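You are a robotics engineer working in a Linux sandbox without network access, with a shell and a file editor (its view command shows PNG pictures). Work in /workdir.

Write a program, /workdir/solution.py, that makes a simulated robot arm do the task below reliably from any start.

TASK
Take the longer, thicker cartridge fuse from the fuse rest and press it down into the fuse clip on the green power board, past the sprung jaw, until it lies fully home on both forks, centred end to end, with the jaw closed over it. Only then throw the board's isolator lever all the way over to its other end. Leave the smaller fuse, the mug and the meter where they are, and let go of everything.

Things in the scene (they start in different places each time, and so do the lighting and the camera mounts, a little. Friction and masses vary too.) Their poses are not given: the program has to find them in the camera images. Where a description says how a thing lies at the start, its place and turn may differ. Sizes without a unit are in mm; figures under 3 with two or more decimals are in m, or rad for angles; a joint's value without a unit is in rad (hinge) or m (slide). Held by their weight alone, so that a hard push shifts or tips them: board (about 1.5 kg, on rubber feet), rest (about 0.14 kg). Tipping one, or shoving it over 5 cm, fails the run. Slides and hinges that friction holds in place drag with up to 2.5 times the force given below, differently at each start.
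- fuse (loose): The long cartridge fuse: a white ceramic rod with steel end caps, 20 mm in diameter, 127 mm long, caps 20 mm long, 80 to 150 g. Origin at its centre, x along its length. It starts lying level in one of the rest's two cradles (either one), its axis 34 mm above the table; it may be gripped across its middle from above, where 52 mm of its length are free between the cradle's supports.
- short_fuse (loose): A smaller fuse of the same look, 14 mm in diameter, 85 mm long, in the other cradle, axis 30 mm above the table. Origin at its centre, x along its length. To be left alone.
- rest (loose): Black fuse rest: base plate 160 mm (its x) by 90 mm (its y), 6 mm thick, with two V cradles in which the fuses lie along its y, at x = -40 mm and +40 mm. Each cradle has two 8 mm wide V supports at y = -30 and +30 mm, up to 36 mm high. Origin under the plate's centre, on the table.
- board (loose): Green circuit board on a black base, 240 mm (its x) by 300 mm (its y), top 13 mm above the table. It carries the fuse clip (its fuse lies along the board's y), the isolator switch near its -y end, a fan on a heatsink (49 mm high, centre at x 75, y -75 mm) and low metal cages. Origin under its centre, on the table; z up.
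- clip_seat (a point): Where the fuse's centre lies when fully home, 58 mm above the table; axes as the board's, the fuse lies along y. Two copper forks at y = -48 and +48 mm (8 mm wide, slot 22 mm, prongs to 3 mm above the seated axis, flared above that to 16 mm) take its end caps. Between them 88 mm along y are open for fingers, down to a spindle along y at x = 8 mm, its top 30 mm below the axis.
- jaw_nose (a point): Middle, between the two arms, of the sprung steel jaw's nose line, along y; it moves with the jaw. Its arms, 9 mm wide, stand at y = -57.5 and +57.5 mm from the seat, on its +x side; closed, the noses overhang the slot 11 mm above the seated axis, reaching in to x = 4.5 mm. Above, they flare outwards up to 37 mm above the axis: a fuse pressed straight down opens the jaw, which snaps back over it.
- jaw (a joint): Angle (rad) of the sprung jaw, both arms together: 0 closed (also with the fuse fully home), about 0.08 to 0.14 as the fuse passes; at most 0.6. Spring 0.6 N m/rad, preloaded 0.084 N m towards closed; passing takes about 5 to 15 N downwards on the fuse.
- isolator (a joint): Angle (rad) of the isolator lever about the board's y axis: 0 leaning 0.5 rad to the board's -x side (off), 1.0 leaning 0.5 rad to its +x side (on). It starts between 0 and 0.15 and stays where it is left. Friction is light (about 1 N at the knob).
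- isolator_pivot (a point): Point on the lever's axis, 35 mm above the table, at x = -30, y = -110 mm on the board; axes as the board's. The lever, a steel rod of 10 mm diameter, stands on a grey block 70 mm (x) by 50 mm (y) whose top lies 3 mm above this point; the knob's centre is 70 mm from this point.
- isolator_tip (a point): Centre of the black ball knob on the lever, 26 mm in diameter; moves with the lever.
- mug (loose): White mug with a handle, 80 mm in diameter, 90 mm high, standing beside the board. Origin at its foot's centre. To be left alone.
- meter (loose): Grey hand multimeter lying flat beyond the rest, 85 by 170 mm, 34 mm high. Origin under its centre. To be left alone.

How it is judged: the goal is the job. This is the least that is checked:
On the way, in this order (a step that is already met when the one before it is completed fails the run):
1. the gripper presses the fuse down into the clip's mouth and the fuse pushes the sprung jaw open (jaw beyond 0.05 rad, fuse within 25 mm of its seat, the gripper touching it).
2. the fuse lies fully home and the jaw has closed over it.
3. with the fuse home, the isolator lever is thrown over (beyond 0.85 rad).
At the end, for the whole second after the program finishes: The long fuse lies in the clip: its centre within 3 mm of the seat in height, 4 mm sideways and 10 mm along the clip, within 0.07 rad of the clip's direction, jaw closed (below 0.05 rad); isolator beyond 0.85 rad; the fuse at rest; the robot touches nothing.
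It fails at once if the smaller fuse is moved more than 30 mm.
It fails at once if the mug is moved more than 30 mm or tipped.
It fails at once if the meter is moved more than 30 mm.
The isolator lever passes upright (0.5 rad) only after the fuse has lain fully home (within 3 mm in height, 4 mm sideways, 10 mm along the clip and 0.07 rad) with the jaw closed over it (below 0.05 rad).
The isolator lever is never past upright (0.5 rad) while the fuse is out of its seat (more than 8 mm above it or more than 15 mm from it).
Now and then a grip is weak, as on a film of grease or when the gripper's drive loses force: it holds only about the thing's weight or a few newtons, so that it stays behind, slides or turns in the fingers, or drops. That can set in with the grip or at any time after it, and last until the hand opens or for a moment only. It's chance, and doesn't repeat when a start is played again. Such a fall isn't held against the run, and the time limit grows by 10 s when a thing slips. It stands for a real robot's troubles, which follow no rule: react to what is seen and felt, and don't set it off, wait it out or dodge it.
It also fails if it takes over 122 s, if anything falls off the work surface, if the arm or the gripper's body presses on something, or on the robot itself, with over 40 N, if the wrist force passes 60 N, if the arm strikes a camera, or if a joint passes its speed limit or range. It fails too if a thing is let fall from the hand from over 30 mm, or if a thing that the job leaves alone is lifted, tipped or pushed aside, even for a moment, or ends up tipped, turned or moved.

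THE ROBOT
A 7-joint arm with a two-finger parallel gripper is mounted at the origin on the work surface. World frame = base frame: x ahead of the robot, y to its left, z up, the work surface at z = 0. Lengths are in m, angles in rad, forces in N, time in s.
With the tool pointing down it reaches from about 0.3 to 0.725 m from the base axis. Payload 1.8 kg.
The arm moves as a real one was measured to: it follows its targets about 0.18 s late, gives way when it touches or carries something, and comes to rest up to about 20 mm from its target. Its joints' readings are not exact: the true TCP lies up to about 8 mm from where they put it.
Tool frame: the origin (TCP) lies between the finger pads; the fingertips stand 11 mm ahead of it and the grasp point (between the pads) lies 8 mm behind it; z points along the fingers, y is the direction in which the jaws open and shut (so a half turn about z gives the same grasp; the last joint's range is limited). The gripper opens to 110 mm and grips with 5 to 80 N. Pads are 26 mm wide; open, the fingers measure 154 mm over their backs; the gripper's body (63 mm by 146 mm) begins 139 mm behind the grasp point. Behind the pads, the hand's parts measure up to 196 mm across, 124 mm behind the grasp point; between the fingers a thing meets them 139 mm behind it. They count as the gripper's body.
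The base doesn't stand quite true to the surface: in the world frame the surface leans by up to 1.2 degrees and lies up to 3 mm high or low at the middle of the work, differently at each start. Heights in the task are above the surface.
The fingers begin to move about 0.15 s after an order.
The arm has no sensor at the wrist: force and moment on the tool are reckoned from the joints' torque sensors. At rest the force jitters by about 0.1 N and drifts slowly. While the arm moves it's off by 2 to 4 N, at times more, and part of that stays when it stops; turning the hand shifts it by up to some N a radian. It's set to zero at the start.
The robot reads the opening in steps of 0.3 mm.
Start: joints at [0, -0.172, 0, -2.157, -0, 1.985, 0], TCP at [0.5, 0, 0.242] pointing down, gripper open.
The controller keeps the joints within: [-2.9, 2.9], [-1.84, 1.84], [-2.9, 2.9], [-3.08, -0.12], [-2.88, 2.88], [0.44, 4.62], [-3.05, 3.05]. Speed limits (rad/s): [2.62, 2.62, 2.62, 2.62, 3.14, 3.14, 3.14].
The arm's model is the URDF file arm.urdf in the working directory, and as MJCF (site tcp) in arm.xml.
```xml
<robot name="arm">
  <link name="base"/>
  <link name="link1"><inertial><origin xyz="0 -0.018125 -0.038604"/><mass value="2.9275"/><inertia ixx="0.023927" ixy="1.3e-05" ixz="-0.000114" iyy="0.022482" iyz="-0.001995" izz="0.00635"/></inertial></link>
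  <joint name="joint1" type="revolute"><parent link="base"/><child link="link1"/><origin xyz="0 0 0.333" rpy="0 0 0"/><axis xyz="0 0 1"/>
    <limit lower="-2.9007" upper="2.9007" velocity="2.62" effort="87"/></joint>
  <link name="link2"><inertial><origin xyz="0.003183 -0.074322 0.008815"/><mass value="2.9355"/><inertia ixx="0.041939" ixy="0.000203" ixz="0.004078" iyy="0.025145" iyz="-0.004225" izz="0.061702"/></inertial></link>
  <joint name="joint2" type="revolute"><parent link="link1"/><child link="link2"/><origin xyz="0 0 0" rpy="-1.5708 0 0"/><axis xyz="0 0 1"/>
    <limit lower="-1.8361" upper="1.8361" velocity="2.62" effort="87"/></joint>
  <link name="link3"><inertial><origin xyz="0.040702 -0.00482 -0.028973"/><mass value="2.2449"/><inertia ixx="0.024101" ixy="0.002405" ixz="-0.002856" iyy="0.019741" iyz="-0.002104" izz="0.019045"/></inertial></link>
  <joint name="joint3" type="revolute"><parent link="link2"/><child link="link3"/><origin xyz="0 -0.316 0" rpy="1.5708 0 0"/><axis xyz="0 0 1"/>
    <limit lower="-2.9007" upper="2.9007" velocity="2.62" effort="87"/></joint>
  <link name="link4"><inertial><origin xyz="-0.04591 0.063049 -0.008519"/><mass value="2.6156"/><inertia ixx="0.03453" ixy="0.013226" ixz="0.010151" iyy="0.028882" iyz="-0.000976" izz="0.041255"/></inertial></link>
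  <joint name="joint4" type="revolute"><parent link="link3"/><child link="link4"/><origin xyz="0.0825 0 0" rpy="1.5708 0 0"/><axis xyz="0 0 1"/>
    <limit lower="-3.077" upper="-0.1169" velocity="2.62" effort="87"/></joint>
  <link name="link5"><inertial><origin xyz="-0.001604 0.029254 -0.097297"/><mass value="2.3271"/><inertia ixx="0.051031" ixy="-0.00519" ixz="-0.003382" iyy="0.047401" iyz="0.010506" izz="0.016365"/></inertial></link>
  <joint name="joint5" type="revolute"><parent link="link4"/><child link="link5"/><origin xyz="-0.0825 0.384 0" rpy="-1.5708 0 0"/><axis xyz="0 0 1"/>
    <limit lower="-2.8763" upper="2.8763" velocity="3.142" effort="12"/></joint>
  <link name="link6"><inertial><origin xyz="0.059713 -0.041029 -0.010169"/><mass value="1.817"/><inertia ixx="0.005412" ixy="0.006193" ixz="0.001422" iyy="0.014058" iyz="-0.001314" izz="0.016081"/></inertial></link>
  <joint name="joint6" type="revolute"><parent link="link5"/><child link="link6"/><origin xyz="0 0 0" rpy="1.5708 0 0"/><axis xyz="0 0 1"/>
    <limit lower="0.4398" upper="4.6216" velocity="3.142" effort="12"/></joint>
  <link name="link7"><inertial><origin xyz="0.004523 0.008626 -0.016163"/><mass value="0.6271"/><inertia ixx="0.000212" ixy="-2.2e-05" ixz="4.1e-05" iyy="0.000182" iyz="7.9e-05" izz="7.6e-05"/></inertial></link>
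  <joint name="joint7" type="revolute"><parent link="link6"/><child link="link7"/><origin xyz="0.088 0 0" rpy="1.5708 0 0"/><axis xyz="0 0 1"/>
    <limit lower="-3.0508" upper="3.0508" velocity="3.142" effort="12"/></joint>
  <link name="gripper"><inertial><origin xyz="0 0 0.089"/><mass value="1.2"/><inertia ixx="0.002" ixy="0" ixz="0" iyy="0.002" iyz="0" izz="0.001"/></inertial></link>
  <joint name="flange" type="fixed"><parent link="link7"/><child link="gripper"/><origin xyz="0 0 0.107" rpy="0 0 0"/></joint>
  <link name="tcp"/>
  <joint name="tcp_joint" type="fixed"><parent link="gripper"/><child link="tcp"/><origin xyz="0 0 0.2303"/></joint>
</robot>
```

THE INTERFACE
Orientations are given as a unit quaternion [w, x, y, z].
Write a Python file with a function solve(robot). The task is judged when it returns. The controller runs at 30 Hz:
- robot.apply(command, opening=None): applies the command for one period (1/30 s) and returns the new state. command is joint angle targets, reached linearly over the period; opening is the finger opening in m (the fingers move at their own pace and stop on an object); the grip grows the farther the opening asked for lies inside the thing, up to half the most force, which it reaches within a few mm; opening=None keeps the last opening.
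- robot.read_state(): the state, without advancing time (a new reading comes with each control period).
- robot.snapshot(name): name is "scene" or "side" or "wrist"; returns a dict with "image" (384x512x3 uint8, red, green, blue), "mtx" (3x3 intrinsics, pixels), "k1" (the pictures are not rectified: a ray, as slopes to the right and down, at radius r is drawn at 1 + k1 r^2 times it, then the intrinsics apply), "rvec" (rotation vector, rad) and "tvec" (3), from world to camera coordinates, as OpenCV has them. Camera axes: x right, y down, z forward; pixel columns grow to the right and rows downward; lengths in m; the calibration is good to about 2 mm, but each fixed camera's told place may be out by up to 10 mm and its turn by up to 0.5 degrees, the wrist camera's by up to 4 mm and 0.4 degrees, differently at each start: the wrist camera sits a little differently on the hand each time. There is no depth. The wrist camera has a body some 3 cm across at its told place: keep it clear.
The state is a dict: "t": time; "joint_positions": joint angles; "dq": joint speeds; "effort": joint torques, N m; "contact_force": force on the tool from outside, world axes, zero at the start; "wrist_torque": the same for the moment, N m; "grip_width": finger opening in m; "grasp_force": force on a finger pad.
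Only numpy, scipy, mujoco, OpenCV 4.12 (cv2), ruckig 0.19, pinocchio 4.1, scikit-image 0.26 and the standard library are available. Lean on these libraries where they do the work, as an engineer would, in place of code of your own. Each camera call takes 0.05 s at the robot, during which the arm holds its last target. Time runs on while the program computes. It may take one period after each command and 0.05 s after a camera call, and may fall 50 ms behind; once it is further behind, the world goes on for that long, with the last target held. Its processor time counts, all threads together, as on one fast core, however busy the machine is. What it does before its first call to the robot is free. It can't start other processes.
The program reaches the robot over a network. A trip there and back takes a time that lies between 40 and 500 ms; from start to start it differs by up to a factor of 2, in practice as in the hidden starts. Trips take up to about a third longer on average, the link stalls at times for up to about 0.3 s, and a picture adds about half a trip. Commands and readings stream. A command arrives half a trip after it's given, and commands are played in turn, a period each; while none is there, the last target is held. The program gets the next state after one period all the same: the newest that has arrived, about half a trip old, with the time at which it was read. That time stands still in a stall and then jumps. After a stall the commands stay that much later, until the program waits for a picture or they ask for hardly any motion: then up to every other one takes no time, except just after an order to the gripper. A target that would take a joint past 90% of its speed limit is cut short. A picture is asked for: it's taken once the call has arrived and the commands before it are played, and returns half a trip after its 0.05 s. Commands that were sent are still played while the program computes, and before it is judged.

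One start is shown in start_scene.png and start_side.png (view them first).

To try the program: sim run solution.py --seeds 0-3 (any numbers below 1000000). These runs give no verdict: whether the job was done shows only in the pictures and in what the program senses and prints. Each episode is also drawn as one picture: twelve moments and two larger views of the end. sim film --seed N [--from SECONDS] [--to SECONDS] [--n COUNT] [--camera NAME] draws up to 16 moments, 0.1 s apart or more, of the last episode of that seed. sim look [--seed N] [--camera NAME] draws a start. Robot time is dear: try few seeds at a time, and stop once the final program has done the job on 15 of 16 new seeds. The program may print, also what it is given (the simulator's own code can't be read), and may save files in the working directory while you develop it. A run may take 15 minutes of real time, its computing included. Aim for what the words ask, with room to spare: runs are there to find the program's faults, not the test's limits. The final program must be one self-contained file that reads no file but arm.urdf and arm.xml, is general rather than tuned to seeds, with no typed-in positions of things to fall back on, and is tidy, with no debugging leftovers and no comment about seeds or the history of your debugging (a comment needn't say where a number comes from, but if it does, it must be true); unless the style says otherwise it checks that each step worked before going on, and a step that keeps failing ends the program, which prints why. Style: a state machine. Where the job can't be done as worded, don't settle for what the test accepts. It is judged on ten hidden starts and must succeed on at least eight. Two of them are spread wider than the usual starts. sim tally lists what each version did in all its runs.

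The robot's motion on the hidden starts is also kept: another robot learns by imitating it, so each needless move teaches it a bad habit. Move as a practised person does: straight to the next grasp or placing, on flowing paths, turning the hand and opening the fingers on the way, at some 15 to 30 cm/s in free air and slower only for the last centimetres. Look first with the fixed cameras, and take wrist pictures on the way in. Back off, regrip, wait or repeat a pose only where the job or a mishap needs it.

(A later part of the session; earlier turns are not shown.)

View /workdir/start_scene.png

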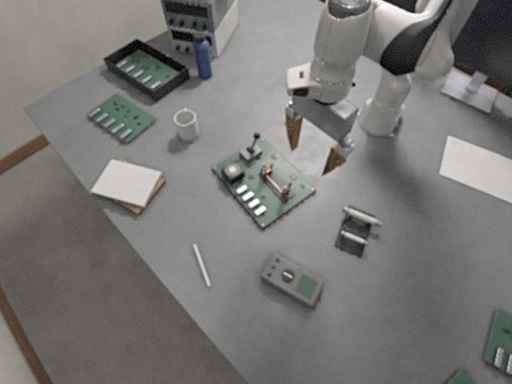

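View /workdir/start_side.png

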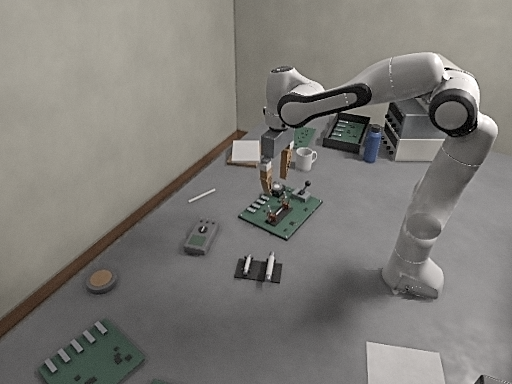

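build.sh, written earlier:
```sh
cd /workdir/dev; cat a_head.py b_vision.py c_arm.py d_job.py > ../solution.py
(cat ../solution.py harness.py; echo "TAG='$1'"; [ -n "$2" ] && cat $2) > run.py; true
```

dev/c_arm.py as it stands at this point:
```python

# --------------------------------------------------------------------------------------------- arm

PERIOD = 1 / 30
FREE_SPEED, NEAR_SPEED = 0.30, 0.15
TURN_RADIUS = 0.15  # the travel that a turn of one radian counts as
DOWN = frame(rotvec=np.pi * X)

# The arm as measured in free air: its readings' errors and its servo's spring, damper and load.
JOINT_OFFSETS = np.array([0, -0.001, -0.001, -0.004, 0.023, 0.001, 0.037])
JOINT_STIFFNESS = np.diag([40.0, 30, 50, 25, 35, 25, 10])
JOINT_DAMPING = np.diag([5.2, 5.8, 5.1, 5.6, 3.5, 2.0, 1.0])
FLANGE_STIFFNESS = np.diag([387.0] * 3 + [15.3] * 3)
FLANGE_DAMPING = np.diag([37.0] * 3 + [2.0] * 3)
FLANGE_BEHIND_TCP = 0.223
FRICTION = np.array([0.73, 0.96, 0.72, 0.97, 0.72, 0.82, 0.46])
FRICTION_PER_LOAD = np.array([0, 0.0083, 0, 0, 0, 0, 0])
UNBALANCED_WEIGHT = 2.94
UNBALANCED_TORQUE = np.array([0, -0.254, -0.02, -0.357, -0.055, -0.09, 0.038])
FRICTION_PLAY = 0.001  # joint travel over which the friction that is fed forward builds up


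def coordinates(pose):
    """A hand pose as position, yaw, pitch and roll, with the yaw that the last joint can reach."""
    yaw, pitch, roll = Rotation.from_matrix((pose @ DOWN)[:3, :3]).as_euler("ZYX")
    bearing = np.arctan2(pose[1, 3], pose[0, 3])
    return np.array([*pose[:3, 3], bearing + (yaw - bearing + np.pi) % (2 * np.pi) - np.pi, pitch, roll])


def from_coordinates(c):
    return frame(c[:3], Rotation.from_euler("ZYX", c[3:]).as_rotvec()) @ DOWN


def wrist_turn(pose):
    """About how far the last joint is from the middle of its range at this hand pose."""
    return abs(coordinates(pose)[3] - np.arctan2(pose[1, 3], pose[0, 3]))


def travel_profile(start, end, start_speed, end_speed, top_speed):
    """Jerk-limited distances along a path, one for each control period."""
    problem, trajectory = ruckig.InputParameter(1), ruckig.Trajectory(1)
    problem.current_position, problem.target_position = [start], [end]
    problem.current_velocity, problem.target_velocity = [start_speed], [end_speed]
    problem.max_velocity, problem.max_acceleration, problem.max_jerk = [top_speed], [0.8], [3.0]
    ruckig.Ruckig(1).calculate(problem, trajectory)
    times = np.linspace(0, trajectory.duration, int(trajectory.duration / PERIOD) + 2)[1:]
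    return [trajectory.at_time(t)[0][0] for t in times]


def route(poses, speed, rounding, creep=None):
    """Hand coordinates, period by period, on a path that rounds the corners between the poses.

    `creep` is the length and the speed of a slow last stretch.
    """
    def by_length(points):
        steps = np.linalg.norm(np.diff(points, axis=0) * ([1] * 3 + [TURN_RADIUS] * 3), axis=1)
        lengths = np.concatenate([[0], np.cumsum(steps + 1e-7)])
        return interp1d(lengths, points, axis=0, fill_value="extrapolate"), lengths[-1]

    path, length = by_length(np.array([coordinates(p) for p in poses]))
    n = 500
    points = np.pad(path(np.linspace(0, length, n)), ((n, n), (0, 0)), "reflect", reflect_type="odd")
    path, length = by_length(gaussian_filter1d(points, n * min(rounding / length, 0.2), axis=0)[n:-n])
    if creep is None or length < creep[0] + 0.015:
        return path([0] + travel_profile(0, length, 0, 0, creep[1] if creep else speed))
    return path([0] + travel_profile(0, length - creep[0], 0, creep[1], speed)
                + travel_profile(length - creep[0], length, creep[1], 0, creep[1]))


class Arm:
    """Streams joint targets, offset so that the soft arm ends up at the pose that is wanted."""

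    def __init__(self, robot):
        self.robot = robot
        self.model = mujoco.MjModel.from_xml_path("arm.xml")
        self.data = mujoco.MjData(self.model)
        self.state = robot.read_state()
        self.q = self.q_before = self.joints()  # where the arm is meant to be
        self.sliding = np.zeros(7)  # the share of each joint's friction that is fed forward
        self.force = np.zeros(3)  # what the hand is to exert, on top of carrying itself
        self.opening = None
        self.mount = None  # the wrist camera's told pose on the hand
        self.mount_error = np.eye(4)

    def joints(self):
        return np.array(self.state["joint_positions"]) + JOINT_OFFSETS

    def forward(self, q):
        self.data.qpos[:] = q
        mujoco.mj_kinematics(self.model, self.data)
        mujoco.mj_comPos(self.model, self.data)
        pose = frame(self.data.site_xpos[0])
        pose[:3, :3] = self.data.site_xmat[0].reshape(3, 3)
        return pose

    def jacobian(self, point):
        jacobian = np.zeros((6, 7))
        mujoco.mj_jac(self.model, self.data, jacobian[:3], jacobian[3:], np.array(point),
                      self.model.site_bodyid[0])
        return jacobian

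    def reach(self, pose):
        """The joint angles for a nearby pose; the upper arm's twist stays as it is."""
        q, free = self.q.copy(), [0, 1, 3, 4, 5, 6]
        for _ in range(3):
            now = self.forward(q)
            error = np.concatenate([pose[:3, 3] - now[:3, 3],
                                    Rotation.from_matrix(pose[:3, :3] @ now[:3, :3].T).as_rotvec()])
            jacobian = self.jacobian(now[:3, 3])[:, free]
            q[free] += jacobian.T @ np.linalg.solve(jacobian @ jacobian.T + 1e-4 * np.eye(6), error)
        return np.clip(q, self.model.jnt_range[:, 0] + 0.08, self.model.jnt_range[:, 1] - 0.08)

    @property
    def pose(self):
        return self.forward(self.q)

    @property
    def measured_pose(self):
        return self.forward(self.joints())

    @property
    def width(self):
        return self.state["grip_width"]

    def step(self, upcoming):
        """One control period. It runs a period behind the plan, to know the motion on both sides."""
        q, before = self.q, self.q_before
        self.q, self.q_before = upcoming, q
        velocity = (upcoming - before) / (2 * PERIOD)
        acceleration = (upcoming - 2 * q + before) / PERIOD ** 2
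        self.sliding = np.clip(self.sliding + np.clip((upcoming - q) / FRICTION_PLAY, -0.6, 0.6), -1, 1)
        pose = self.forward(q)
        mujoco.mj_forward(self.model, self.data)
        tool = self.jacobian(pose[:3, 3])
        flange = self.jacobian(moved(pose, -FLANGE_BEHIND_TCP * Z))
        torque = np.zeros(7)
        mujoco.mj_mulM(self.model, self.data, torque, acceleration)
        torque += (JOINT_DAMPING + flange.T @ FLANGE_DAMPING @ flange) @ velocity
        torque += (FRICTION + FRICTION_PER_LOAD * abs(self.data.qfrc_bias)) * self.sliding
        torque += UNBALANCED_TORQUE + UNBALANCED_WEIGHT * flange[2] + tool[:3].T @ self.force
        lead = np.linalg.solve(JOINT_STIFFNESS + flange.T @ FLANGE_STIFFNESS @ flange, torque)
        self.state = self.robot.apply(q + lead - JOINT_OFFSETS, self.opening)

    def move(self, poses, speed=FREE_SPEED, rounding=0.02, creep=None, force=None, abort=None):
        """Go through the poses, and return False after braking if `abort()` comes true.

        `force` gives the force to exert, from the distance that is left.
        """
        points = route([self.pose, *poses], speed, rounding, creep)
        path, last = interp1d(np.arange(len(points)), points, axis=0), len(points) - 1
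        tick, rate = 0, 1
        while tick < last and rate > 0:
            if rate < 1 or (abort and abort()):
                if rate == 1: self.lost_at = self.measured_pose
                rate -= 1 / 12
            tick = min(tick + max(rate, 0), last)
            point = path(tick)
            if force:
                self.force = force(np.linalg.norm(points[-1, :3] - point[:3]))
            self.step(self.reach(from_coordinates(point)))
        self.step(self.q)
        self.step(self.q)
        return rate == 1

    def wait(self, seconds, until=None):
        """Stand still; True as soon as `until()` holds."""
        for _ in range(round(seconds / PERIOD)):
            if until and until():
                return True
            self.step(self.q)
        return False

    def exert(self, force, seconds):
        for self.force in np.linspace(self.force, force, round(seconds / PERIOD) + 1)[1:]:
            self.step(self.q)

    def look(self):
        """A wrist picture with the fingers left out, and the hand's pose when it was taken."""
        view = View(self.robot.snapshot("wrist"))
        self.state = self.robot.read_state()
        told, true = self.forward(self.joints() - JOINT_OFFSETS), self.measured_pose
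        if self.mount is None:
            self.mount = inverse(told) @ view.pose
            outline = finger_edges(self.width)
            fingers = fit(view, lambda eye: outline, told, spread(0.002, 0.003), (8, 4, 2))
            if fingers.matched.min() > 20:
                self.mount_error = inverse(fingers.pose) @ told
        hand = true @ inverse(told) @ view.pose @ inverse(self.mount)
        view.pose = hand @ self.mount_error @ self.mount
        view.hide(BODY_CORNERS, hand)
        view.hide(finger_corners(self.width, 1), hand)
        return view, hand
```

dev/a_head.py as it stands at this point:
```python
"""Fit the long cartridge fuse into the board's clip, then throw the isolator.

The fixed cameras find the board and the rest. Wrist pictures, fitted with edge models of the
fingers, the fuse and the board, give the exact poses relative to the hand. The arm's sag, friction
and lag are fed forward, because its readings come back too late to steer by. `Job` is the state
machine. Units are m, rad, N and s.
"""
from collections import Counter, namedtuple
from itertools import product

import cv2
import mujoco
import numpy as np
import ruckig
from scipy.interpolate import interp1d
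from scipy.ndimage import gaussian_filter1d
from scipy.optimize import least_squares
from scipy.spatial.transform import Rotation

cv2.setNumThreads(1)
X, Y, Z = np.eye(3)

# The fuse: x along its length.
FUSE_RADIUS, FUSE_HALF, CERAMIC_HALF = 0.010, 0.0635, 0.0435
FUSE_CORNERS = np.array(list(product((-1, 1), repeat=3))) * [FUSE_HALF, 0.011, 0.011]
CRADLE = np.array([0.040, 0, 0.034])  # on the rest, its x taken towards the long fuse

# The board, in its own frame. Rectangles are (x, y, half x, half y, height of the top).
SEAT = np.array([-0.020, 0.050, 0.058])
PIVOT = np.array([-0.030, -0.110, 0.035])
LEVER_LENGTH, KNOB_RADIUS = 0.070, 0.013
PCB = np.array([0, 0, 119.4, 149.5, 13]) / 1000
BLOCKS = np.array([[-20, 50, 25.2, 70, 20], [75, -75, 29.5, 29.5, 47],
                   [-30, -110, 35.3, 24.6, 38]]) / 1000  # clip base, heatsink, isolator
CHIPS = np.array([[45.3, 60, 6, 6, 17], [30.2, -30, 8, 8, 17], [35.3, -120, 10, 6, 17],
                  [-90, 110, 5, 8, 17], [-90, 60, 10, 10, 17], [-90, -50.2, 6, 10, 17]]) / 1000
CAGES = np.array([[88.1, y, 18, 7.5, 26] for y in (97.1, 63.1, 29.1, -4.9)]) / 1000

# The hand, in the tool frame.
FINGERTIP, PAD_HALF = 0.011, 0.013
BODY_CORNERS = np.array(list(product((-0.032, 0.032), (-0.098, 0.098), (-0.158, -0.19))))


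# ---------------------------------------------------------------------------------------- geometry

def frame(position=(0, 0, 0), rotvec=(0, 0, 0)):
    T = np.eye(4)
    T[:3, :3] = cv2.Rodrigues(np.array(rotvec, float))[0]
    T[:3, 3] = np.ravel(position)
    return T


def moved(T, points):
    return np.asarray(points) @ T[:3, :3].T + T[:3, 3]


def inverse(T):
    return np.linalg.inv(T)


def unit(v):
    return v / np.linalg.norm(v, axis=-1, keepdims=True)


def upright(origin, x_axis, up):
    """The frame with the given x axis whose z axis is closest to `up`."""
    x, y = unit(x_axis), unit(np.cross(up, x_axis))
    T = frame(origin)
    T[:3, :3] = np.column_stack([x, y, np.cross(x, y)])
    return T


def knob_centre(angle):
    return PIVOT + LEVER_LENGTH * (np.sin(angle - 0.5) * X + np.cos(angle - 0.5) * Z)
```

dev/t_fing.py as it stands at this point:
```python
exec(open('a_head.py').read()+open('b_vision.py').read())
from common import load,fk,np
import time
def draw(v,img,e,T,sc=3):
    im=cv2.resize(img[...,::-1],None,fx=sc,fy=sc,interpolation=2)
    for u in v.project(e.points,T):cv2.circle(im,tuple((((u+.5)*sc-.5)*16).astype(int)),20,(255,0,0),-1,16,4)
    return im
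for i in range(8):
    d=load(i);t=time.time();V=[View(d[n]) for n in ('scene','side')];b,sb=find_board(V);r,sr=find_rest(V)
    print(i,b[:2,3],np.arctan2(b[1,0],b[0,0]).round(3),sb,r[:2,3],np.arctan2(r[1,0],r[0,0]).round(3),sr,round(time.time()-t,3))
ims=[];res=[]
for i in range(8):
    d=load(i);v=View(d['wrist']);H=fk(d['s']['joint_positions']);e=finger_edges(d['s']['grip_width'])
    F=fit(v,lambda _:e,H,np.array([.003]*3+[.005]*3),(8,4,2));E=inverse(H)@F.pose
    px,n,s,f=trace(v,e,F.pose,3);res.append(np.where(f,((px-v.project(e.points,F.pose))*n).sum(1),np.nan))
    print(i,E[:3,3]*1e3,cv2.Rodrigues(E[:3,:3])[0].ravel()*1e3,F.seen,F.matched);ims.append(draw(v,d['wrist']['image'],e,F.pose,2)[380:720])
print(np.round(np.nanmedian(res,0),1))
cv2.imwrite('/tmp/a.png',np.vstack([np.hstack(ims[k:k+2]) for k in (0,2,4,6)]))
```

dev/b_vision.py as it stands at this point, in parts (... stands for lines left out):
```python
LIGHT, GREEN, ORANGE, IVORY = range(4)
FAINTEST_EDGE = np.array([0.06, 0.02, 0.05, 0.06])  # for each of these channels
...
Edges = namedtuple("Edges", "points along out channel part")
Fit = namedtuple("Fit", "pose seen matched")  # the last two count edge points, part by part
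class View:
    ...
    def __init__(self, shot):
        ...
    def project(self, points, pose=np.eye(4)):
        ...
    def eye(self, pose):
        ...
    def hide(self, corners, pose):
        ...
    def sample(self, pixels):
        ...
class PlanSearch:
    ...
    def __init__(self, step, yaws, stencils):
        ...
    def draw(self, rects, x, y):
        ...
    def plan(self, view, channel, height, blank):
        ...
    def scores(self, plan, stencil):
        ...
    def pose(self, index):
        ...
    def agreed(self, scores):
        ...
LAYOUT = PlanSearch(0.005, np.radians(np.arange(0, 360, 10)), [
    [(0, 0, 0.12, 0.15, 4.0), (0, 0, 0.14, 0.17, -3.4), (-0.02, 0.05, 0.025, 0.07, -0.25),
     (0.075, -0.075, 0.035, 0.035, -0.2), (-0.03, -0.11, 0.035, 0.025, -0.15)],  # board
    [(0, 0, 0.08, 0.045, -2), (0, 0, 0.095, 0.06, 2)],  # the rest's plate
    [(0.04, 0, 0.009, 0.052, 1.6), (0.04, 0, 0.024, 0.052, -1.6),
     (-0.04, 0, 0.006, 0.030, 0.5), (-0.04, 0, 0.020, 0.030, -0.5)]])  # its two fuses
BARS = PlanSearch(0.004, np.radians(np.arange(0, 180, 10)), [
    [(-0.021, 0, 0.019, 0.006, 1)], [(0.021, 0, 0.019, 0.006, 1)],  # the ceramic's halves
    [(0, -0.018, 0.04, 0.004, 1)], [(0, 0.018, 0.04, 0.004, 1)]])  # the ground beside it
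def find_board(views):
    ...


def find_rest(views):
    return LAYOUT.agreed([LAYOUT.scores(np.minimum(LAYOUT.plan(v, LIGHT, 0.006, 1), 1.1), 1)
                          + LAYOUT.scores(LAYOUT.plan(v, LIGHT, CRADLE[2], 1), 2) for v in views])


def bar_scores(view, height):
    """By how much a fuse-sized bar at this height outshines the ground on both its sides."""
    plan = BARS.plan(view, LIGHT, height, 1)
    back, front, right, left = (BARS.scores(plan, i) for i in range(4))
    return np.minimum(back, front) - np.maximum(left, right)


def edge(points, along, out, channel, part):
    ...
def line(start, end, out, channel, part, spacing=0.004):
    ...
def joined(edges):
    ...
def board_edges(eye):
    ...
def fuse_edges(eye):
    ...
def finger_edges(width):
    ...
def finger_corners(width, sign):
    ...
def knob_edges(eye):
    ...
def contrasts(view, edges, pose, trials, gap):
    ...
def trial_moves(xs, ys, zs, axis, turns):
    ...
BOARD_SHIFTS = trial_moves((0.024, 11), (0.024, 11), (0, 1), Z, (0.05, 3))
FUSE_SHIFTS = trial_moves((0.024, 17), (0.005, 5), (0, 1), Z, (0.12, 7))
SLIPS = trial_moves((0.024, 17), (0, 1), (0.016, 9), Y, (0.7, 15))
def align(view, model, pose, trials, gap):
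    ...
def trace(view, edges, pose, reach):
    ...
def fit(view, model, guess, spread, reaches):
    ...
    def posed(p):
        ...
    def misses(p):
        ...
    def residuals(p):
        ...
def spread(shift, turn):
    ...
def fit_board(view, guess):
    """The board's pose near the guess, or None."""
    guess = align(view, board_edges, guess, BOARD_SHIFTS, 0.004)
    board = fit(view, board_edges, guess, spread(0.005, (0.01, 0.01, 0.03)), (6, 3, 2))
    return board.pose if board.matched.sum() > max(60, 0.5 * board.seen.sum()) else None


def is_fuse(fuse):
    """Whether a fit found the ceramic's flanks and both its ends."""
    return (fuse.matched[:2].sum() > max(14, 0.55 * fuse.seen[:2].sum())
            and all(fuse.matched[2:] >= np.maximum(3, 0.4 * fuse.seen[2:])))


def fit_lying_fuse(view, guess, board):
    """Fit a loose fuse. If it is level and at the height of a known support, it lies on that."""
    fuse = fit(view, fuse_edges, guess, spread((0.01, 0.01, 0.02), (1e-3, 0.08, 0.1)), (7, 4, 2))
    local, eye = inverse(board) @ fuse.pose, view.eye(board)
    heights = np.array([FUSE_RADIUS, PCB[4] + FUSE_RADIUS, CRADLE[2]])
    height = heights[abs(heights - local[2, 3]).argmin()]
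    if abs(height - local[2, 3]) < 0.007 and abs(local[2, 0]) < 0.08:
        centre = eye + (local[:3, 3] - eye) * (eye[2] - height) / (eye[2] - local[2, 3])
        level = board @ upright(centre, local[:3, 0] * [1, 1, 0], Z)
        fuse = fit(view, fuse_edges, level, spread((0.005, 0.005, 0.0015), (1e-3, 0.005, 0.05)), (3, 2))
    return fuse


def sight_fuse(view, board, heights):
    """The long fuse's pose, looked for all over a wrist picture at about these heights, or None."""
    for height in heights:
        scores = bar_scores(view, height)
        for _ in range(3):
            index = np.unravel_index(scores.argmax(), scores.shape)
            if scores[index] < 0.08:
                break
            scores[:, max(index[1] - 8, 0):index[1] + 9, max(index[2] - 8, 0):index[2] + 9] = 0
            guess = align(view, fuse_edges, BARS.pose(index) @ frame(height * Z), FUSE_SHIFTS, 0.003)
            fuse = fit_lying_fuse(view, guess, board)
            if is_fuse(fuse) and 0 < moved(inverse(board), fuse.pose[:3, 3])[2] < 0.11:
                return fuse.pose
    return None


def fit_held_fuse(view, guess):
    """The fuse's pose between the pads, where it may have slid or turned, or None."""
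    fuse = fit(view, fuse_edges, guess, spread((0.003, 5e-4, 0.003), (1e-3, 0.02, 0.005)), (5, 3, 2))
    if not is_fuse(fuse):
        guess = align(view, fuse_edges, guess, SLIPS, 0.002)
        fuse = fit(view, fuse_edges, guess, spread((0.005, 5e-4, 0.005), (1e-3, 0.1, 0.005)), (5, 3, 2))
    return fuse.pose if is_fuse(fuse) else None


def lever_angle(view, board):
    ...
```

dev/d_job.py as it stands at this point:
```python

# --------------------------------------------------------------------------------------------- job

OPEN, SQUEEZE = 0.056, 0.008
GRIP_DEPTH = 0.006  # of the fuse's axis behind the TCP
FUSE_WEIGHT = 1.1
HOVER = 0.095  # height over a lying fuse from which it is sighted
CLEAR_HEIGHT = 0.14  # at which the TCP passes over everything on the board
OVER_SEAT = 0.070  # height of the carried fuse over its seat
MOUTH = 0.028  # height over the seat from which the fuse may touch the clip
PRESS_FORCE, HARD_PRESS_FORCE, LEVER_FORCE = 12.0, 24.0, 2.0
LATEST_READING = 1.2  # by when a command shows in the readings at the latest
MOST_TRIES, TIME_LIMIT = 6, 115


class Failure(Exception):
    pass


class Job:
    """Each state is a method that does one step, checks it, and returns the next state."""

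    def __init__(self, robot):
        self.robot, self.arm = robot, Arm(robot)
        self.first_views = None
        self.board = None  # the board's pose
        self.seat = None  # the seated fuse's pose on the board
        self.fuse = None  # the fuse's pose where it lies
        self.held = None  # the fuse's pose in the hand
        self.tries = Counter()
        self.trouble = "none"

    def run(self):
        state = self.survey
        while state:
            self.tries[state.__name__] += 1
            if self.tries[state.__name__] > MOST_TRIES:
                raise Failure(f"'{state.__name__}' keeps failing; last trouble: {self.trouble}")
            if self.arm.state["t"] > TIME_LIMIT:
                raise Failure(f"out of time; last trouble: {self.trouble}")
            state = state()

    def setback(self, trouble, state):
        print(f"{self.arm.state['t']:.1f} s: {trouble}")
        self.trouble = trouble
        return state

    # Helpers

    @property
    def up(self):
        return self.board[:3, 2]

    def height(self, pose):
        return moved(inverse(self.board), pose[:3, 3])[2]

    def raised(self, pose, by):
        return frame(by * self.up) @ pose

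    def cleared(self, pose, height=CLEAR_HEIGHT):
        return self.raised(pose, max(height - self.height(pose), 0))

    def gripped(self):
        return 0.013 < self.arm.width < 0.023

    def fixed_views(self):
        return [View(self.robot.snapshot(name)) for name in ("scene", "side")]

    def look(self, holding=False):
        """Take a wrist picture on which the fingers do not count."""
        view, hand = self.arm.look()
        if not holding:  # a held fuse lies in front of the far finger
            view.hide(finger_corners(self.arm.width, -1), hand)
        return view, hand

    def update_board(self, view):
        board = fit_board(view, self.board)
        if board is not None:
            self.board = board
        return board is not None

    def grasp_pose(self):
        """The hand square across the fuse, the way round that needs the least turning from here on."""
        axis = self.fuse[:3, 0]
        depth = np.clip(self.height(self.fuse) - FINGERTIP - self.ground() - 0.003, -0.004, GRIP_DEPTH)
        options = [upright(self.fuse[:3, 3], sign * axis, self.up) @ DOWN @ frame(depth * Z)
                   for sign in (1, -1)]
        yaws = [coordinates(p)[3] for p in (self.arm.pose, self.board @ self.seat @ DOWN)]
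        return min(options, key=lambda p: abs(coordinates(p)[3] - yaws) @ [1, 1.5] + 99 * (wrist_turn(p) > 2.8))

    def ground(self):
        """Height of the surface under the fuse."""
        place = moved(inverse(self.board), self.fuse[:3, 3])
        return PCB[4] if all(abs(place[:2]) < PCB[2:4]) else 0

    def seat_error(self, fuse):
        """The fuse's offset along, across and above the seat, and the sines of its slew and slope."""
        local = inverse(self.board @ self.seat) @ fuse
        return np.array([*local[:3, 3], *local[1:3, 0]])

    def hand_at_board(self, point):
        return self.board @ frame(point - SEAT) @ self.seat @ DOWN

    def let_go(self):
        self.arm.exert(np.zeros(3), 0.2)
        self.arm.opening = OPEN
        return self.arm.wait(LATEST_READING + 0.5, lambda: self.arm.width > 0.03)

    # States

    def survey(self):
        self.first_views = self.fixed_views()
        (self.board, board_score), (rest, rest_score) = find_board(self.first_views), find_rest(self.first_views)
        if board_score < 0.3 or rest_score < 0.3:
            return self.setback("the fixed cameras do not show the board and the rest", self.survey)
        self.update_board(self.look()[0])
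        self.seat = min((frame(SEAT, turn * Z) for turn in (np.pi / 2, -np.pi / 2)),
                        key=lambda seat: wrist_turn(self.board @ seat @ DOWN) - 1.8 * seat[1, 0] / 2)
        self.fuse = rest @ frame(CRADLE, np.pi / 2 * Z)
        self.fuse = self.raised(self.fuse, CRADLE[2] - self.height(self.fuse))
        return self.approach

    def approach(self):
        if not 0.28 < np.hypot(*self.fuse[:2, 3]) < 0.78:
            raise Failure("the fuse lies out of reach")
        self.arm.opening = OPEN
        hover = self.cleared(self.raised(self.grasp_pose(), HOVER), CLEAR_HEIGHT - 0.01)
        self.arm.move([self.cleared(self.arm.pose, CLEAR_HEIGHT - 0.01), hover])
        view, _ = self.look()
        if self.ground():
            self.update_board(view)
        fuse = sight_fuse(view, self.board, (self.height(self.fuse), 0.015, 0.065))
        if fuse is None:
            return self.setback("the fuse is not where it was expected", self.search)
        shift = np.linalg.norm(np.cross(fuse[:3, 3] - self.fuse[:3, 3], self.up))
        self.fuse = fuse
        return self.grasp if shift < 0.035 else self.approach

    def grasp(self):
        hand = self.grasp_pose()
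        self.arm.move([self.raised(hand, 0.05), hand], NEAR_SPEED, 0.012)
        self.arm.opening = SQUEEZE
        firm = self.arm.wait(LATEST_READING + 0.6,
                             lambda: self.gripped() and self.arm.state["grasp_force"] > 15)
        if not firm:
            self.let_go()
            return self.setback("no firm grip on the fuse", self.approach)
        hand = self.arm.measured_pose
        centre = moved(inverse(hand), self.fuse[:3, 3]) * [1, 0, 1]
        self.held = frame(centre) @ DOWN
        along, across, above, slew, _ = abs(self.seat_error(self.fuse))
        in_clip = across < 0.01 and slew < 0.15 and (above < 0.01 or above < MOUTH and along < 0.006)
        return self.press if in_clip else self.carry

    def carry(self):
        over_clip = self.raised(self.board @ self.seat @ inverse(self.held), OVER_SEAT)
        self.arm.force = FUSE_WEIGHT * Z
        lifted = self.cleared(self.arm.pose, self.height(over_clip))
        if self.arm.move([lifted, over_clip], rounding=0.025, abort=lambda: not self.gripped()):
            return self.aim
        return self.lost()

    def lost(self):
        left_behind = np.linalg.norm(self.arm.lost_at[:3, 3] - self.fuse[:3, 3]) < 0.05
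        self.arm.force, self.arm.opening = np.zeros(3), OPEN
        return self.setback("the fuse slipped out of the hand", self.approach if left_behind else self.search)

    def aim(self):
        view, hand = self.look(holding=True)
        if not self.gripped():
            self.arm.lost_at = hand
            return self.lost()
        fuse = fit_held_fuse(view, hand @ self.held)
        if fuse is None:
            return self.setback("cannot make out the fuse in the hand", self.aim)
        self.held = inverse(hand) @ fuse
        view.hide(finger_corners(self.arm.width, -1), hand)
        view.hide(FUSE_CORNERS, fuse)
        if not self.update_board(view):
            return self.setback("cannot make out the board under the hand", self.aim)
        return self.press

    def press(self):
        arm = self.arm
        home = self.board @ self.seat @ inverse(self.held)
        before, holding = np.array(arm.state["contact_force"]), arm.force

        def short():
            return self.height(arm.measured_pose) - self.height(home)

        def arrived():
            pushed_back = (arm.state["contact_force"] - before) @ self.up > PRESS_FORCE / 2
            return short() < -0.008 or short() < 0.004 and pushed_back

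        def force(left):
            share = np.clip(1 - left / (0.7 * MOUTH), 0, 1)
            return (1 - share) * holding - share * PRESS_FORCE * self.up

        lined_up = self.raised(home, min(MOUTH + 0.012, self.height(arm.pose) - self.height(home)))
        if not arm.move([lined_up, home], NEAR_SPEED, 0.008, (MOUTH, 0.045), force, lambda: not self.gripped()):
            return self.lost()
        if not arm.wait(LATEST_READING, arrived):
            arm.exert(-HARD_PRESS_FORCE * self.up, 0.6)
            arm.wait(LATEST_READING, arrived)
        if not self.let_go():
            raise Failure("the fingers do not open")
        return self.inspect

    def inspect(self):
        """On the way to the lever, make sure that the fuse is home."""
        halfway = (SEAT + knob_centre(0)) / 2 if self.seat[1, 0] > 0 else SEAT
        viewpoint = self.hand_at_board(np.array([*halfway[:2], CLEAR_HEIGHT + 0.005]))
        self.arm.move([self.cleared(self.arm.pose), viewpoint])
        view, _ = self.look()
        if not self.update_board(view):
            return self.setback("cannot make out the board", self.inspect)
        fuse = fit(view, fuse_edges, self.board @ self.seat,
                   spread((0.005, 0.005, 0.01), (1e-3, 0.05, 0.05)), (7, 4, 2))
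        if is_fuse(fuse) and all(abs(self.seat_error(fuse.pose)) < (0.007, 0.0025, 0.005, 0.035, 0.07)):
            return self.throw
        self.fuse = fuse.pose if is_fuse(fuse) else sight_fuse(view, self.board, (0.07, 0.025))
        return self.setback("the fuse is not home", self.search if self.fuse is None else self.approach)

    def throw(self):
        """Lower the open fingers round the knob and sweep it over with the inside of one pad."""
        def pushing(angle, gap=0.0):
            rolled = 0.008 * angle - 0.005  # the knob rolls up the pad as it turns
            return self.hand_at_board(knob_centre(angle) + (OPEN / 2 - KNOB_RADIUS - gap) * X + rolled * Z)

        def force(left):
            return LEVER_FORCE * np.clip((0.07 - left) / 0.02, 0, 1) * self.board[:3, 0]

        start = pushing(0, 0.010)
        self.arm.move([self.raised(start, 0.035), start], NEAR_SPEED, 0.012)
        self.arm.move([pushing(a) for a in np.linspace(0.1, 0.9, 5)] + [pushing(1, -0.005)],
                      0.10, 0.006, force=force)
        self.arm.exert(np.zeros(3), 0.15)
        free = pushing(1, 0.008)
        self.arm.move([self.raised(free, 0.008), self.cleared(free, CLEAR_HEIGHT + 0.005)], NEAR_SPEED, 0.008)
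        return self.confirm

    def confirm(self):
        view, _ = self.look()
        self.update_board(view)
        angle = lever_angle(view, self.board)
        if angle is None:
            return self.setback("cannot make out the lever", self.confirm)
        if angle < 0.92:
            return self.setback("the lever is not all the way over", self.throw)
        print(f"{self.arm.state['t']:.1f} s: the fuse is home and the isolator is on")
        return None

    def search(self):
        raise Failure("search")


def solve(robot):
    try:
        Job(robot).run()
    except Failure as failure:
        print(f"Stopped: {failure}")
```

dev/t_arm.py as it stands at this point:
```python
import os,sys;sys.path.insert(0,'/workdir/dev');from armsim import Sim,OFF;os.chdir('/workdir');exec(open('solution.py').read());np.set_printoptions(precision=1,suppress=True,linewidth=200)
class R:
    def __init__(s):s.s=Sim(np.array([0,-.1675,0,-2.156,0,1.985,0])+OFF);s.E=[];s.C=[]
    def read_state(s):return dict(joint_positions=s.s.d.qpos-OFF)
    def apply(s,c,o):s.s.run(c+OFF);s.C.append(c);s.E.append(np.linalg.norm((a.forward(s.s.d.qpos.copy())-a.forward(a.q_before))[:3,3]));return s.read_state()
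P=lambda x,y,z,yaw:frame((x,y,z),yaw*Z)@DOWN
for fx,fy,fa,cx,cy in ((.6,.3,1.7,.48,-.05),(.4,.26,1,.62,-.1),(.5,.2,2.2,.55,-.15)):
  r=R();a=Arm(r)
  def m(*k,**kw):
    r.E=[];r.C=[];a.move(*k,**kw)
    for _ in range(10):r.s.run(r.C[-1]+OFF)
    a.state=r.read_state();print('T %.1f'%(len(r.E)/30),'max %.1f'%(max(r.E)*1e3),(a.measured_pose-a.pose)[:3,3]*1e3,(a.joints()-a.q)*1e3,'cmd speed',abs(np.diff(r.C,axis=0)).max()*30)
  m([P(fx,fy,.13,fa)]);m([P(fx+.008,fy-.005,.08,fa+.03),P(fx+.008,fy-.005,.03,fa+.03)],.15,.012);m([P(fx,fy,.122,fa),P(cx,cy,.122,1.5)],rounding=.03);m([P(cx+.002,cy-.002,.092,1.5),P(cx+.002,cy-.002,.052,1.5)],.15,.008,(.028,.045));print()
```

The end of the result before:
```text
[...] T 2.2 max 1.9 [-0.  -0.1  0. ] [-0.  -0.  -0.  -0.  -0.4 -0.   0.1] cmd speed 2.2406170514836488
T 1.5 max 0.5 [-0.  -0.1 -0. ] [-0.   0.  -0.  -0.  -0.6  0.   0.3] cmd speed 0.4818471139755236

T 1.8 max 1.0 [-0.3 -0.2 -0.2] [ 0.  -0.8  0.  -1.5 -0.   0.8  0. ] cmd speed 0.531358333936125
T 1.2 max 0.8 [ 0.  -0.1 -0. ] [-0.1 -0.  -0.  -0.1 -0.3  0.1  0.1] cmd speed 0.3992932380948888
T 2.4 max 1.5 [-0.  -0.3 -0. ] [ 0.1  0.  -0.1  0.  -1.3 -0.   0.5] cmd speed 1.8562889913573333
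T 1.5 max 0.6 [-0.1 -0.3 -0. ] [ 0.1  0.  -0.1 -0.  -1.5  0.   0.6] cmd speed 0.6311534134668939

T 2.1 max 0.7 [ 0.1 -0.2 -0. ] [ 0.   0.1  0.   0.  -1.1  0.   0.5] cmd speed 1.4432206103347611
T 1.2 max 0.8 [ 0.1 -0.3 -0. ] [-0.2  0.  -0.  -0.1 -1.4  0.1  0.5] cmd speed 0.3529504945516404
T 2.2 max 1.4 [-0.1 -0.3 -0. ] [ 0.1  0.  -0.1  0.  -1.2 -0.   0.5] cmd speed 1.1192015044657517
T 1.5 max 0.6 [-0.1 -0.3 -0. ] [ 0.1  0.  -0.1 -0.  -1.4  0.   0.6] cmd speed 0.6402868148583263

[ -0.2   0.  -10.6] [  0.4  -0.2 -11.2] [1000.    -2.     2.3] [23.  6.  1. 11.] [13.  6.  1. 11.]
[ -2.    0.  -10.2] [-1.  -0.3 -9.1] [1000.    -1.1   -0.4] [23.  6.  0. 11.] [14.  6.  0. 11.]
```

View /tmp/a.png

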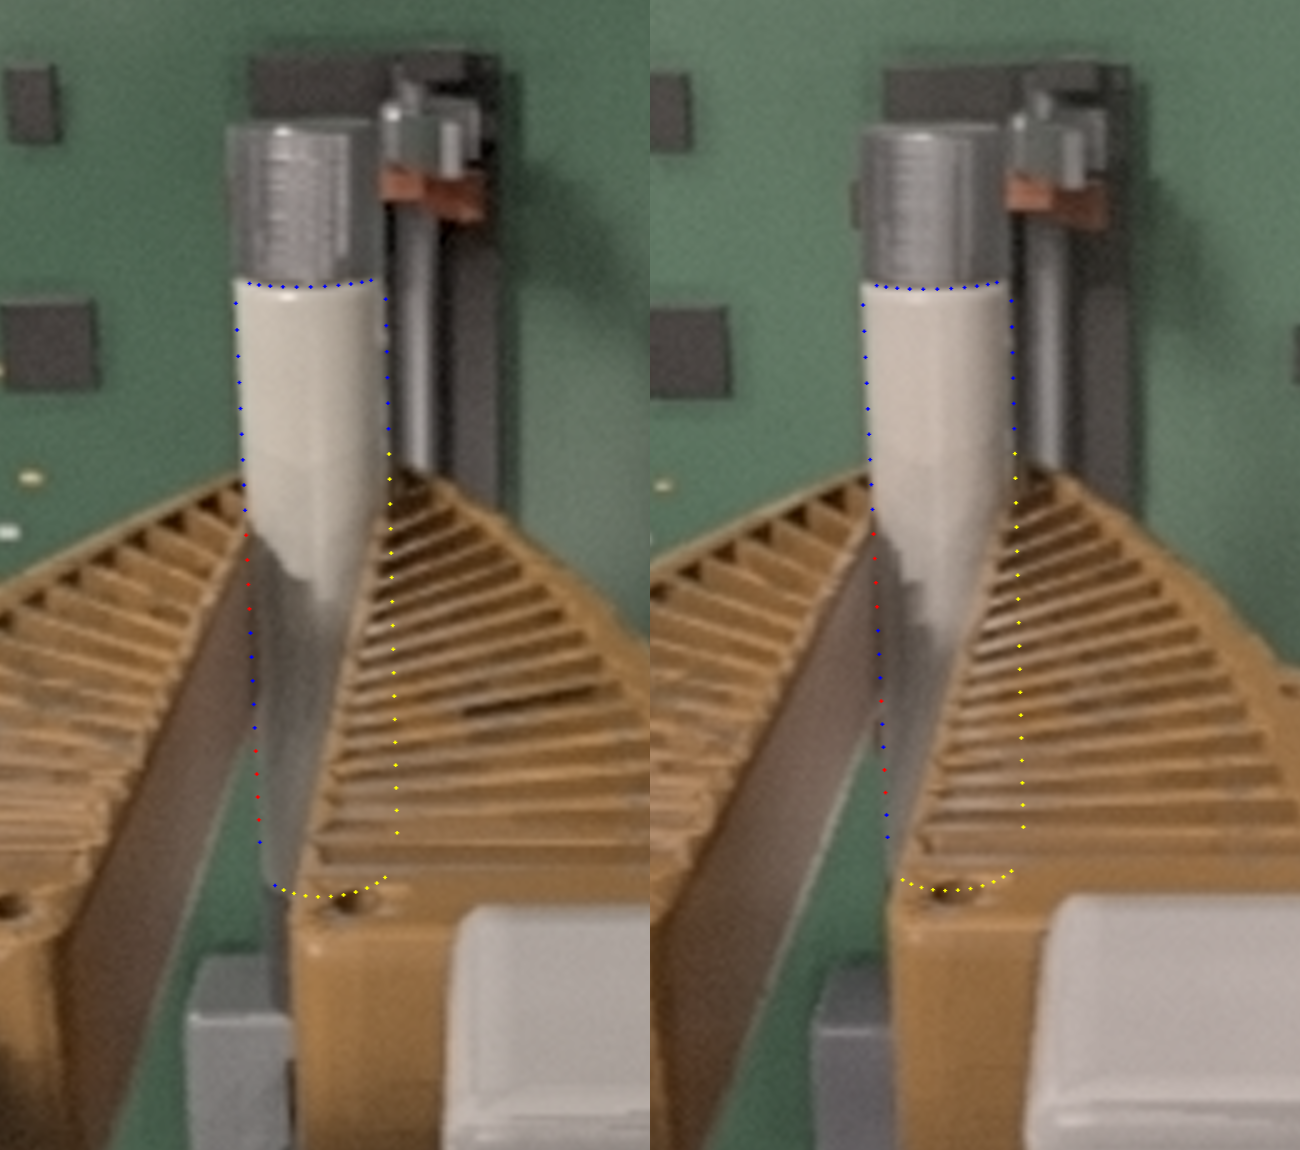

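```bash
cd /workdir/dev; python - <<'E'
s=open('c_arm.py').read()
a=s.index("    def by_length(points):");b=s.index("    if creep is None")
s=s[:a]+'''    corners = np.array([coordinates(p) for p in poses])
    legs = np.linalg.norm(np.diff(corners, axis=0) * ([1] * 3 + [TURN_RADIUS] * 3), axis=1) + 1e-6
    stations, n = np.concatenate([[0], np.cumsum(legs)]), 400
    length = stations[-1]
    distances = np.linspace(0, length, n)
    points = np.pad(interp1d(stations, corners, axis=0)(distances), ((n, n), (0, 0)), "reflect",
                    reflect_type="odd")
    points = gaussian_filter1d(points, n * min(rounding / length, 0.2), axis=0)[n:-n]
    path = CubicSpline(distances, points)
'''+s[b:]
s=s.replace('''        path, last = interp1d(np.arange(len(points)), points, axis=0), len(points) - 1''','''        path, last = CubicSpline(np.arange(len(points)), points), len(points) - 1''')
s=s.replace("                if rate == 1: self.lost_at = self.measured_pose\n","")
s=s.replace('''    def look(self):''','''    def hide_from(self, view):
        """Leave the arm and the hand out of a fixed camera's picture."""
        hand = self.measured_pose
        for link in zip(self.data.xpos[1:], self.data.xpos[2:]):
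            view.hide(np.concatenate([joint + 0.06 * CUBE for joint in link]), np.eye(4))
        view.hide(np.concatenate([BODY_CORNERS, BODY_CORNERS - 0.15 * Z]), hand)
        for sign in (-1, 1):
            view.hide(finger_corners(self.width, sign), hand)

    def look(self):''')
open('c_arm.py','w').write(s)
s=open('a_head.py').read().replace("import interp1d","import CubicSpline, interp1d").replace("X, Y, Z = np.eye(3)\n","X, Y, Z = np.eye(3)\nCUBE = np.array(list(product((-1, 1), repeat=3)))\n").replace("FUSE_CORNERS = np.array(list(product((-1, 1), repeat=3))) *","FUSE_CORNERS = CUBE *").replace("np.array(list(product((-0.032, 0.032), (-0.098, 0.098), (-0.158, -0.19))))","CUBE * [0.032, 0.098, 0.016] - 0.174 * Z")
open('a_head.py','w').write(s)
s=open('b_vision.py').read()
a=s.index("def bar_scores");b=s.index("def edge(")
s=s[:a]+'''def bar_scores(plan):
    """By how much a fuse-sized bar outshines the ground on both its sides."""
    back, front, right, left = (BARS.scores(plan, i) for i in range(4))
    return np.minimum(back, front) - np.maximum(left, right)


def find_fallen_fuse(first_views, views, ruled_out):
    """The pose of the clearest bright bar that has appeared since the first pictures, or None."""
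    best, best_score = None, 0.05
    for height in (0.012, 0.035, 0.065):
        scores = []
        for first, view in zip(first_views, views):
            change = BARS.plan(view, LIGHT, height, np.nan) - BARS.plan(first, LIGHT, height, np.nan)
            scores.append(np.maximum(bar_scores(np.nan_to_num(change)), 0))
            for place in ruled_out:
                scores[-1][:, np.linalg.norm(BARS.grid[..., :2] - place[:2], axis=2) < 0.04] = 0
        pose, score = BARS.agreed(scores)
        if score > best_score:
            best, best_score = pose @ frame(height * Z), score
    return best


'''+s[b:]
s=s.replace("scores = bar_scores(view, height)","scores = bar_scores(BARS.plan(view, LIGHT, height, 1))")
a=s.index("def is_fuse");b=s.index("def fit_lying")
s=s[:a]+'''def is_fuse(fuse, ends=2):
    """Whether a fit found the ceramic's flanks and this many of its ends."""
    return (fuse.matched[:2].sum() > max(9, ends * 0.27 * fuse.seen[:2].sum())
            and (fuse.matched[2:] >= np.maximum(3, 0.4 * fuse.seen[2:])).sum() >= ends)


'''+s[b:]
s=s.replace("    if not is_fuse(fuse):\n        guess = align(view, fuse_edges, guess, SLIPS","    if not is_fuse(fuse, 1):\n        guess = align(view, fuse_edges, guess, SLIPS").replace("    return fuse.pose if is_fuse(fuse) else None\n\n\ndef lever","    return fuse.pose if is_fuse(fuse, 1) else None\n\n\ndef lever")
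open('b_vision.py','w').write(s)
s=open('d_job.py').read()
a=s.index("        lifted = self.cleared");b=s.index("        fuse = fit_held_fuse")
s=s[:a]+'''        held_at = self.arm.measured_pose

        def slipped():
            nonlocal held_at
            if self.gripped():
                held_at = self.arm.measured_pose
            return not self.gripped()

        if self.arm.move([self.cleared(self.arm.pose), over_clip], rounding=0.035, abort=slipped):
            return self.aim
        left_behind = np.linalg.norm(held_at[:3, 3] - self.fuse[:3, 3]) < 0.04
        return self.lost(self.approach if left_behind else self.search)

    def lost(self, state):
        self.arm.force, self.arm.opening = np.zeros(3), OPEN
        self.arm.wait(0.1)
        return self.setback("the fuse slipped out of the hand", state)

    def aim(self):
        view, hand = self.look(holding=True)
        if not self.gripped():
            return self.lost(self.search)
'''+s[b:]
s=s.replace("            return self.lost()","            return self.lost(self.inspect)")
s=s.replace('''        raise Failure("search")
''','''        """Find a fallen fuse: under the hand, else with the fixed cameras, else from higher up."""
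        self.fuse = sight_fuse(self.look()[0], self.board, (0.015, 0.065))
        if self.fuse is None:
            self.fuse = find_fallen_fuse(self.first_views, self.fixed_views(), self.ruled_out)
        if self.fuse is not None:
            return self.approach
        self.ruled_out.clear()
        beside_board = np.array([0, 0.25 if self.tries["search"] % 2 else 0, 0.26])
        self.arm.move([self.cleared(self.arm.pose), self.hand_at_board(beside_board)])
        return self.setback("the fuse is nowhere to be seen", self.search)
''')
s=s.replace('''        return [View(self.robot.snapshot(name)) for name in ("scene", "side")]
''','''        views = [View(self.robot.snapshot(name)) for name in ("scene", "side")]
        for view in views:
            self.arm.hide_from(view)
        return views
''')
s=s.replace('''        self.tries = Counter()''','''        self.ruled_out = []  # places where the fuse was looked for in vain
        self.tries = Counter()''')
s=s.replace('''        if fuse is None:
            return self.setback("the fuse is not where''','''        if fuse is None:
            self.ruled_out.append(self.fuse[:3, 3])
            return self.setback("the fuse is not where''')
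open('d_job.py','w').write(s)
E
sed -i 's/rounding=.03)/rounding=.035)/' t_arm.py; sh build.sh b; python t_arm.py | cut -c1-14,60-; cd ..; sim run dev/run.py --seeds 0-1
```

```text
T 2.1 max 0.9 md speed 0.9657841736010542
T 1.2 max 1.0 .   0. ] cmd speed 0.6354763455116652
T 2.3 max 1.3 .   0.1] cmd speed 1.024468674810055
T 1.5 max 0.5 .   0.2] cmd speed 0.48182791234807176

T 1.8 max 1.0 .8  0. ] cmd speed 0.5313869005197702
T 1.2 max 0.8 .1  0.1] cmd speed 0.39992628663502394
T 2.5 max 1.6 .   0.3] cmd speed 0.9259262079835373
T 1.5 max 0.5 .   0.4] cmd speed 0.6311625581482794

T 2.1 max 0.7 .   0.5] cmd speed 1.44325544993624
T 1.2 max 0.8 .1  0.5] cmd speed 0.35357169185988635
T 2.3 max 1.6 .   0.5] cmd speed 0.6273310284822431
T 1.5 max 0.6 .   0.6] cmd speed 0.6402478908306719

seed 0: ran (20.51 s, 0.38 s of it while the program computed)
  peaks (forces smoothed over 0.04 s; joint_speed as a share of its limit): {'wrist_N': 21.37, 'joint_speed': 0.35}
  printed:
    survey     0.0-  1.6 err [0. 0. 0.] [ 0. -0.  0.] board [ 489.3 -120.8    1.2] [   9.3    1.  -338.4]
    approach   1.6-  4.7 err [0.6 0.1 0.5] [-0.1  0.2 -0.5] fuse [622.7 324.3  40. ] h 34.6
    grasp      4.7-  6.7 err [-0.3 -0.   0.5] [ 0.7 -0.4  0.2] held [ 0.2  0.  -6.5] [0. 0.]
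    carry      6.7-  9.2 err [60.2 -0.3 -2. ] [  1.9  -1.1 -68.3]
    aim        9.2-  9.9 err [-0.8 -1.   0.2] [ 2.  -0.8  0.2] held [ 0.5 -0.1 -7.6] [ 0.6 11.4] board [ 490.7 -122.4    0.8] [   8.7   -0.7 -338.5]
    press      9.9- 12.5 err [-0.9 -0.5  0.1] [ 0.9 -1.  -0.6]
       seat error [ -0.7   0.1   0.8   4.7 -17.9]
    inspect   12.5- 14.5 err [-0.3 -0.6 -0.4] [ 0.2 -0.5  0.1] board [ 490.4 -122.3    1.1] [   4.5    0.3 -339.6]
    throw     14.5- 18.2 err [-0.2  2.5 36.6] [ 4.1 -0.6 -0.1]
       lever 1.0099999999999993
    18.9 s: the fuse is home and the isolator is on
    confirm   18.2- 18.9 err [-0.4 -0.5 -0.4] [ 1.4 -0.6  0.6] board [ 490.3 -122.3    1.1] [   9.1   -6.8 -337.9]
    log b_48171
seed 1: ran (20.26 s, 0.33 s of it while the program computed)
  peaks (forces smoothed over 0.04 s; joint_speed as a share of its limit): {'wrist_N': 19.02, 'joint_speed': 0.33}
  printed:
    survey     0.0-  1.7 err [ 0.  0. -0.] [-0.  0. -0.] board [ 559.9 -210.5   -0. ] [  3.3  14.9 315.2]
    approach   1.7-  4.3 err [0.6 0.3 0.2] [-1.4  0.7 -0.6] fuse [580.5 244.   33.4] h 33.4
    grasp      4.3-  6.3 err [0.  0.6 0.2] [-1.5 -0.  -0.4] held [-0.   0.  -6.2] [0. 0.]
    carry      6.3-  8.9 err [49.8 22.5 -2.4] [  2.6   0.5 102.2]
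    aim        8.9-  9.6 err [-0.1 -1.2  1. ] [ 4.   0.7 -0.7] held [ 0.5 -0.3 -5. ] [-0.6  1.2] board [ 562.  -212.8   -0.7] [  5.3  11.  317.4]
    press      9.6- 12.2 err [ 0.3 -0.5  1.1] [0.9 3.5 0.5]
       seat error [-0.1  0.5 -0.3  4.6 -0.6]
    inspect   12.2- 14.3 err [ 0.2 -1.7  0.8] [ 4.9  2.1 -0.3] board [ 561.8 -212.9    0.3] [ -4.2  14.  314.9]
    throw     14.3- 17.9 err [ 0.2  7.  41.7] [6.7 4.  1. ]
       lever 0.9999999999999994
    18.7 s: the fuse is home and the isolator is on
    confirm   17.9- 18.7 err [-0.1 -1.6  0.3] [3.8 1.5 0. ] board [ 561.7 -212.8    0.1] [ -5.3  12.2 316.6]
    log b_45916
seed 0 drawn, picture: /workdir/pics/film_17_0.png
seed 1 drawn, picture: /workdir/pics/film_17_1.png
2 run
```

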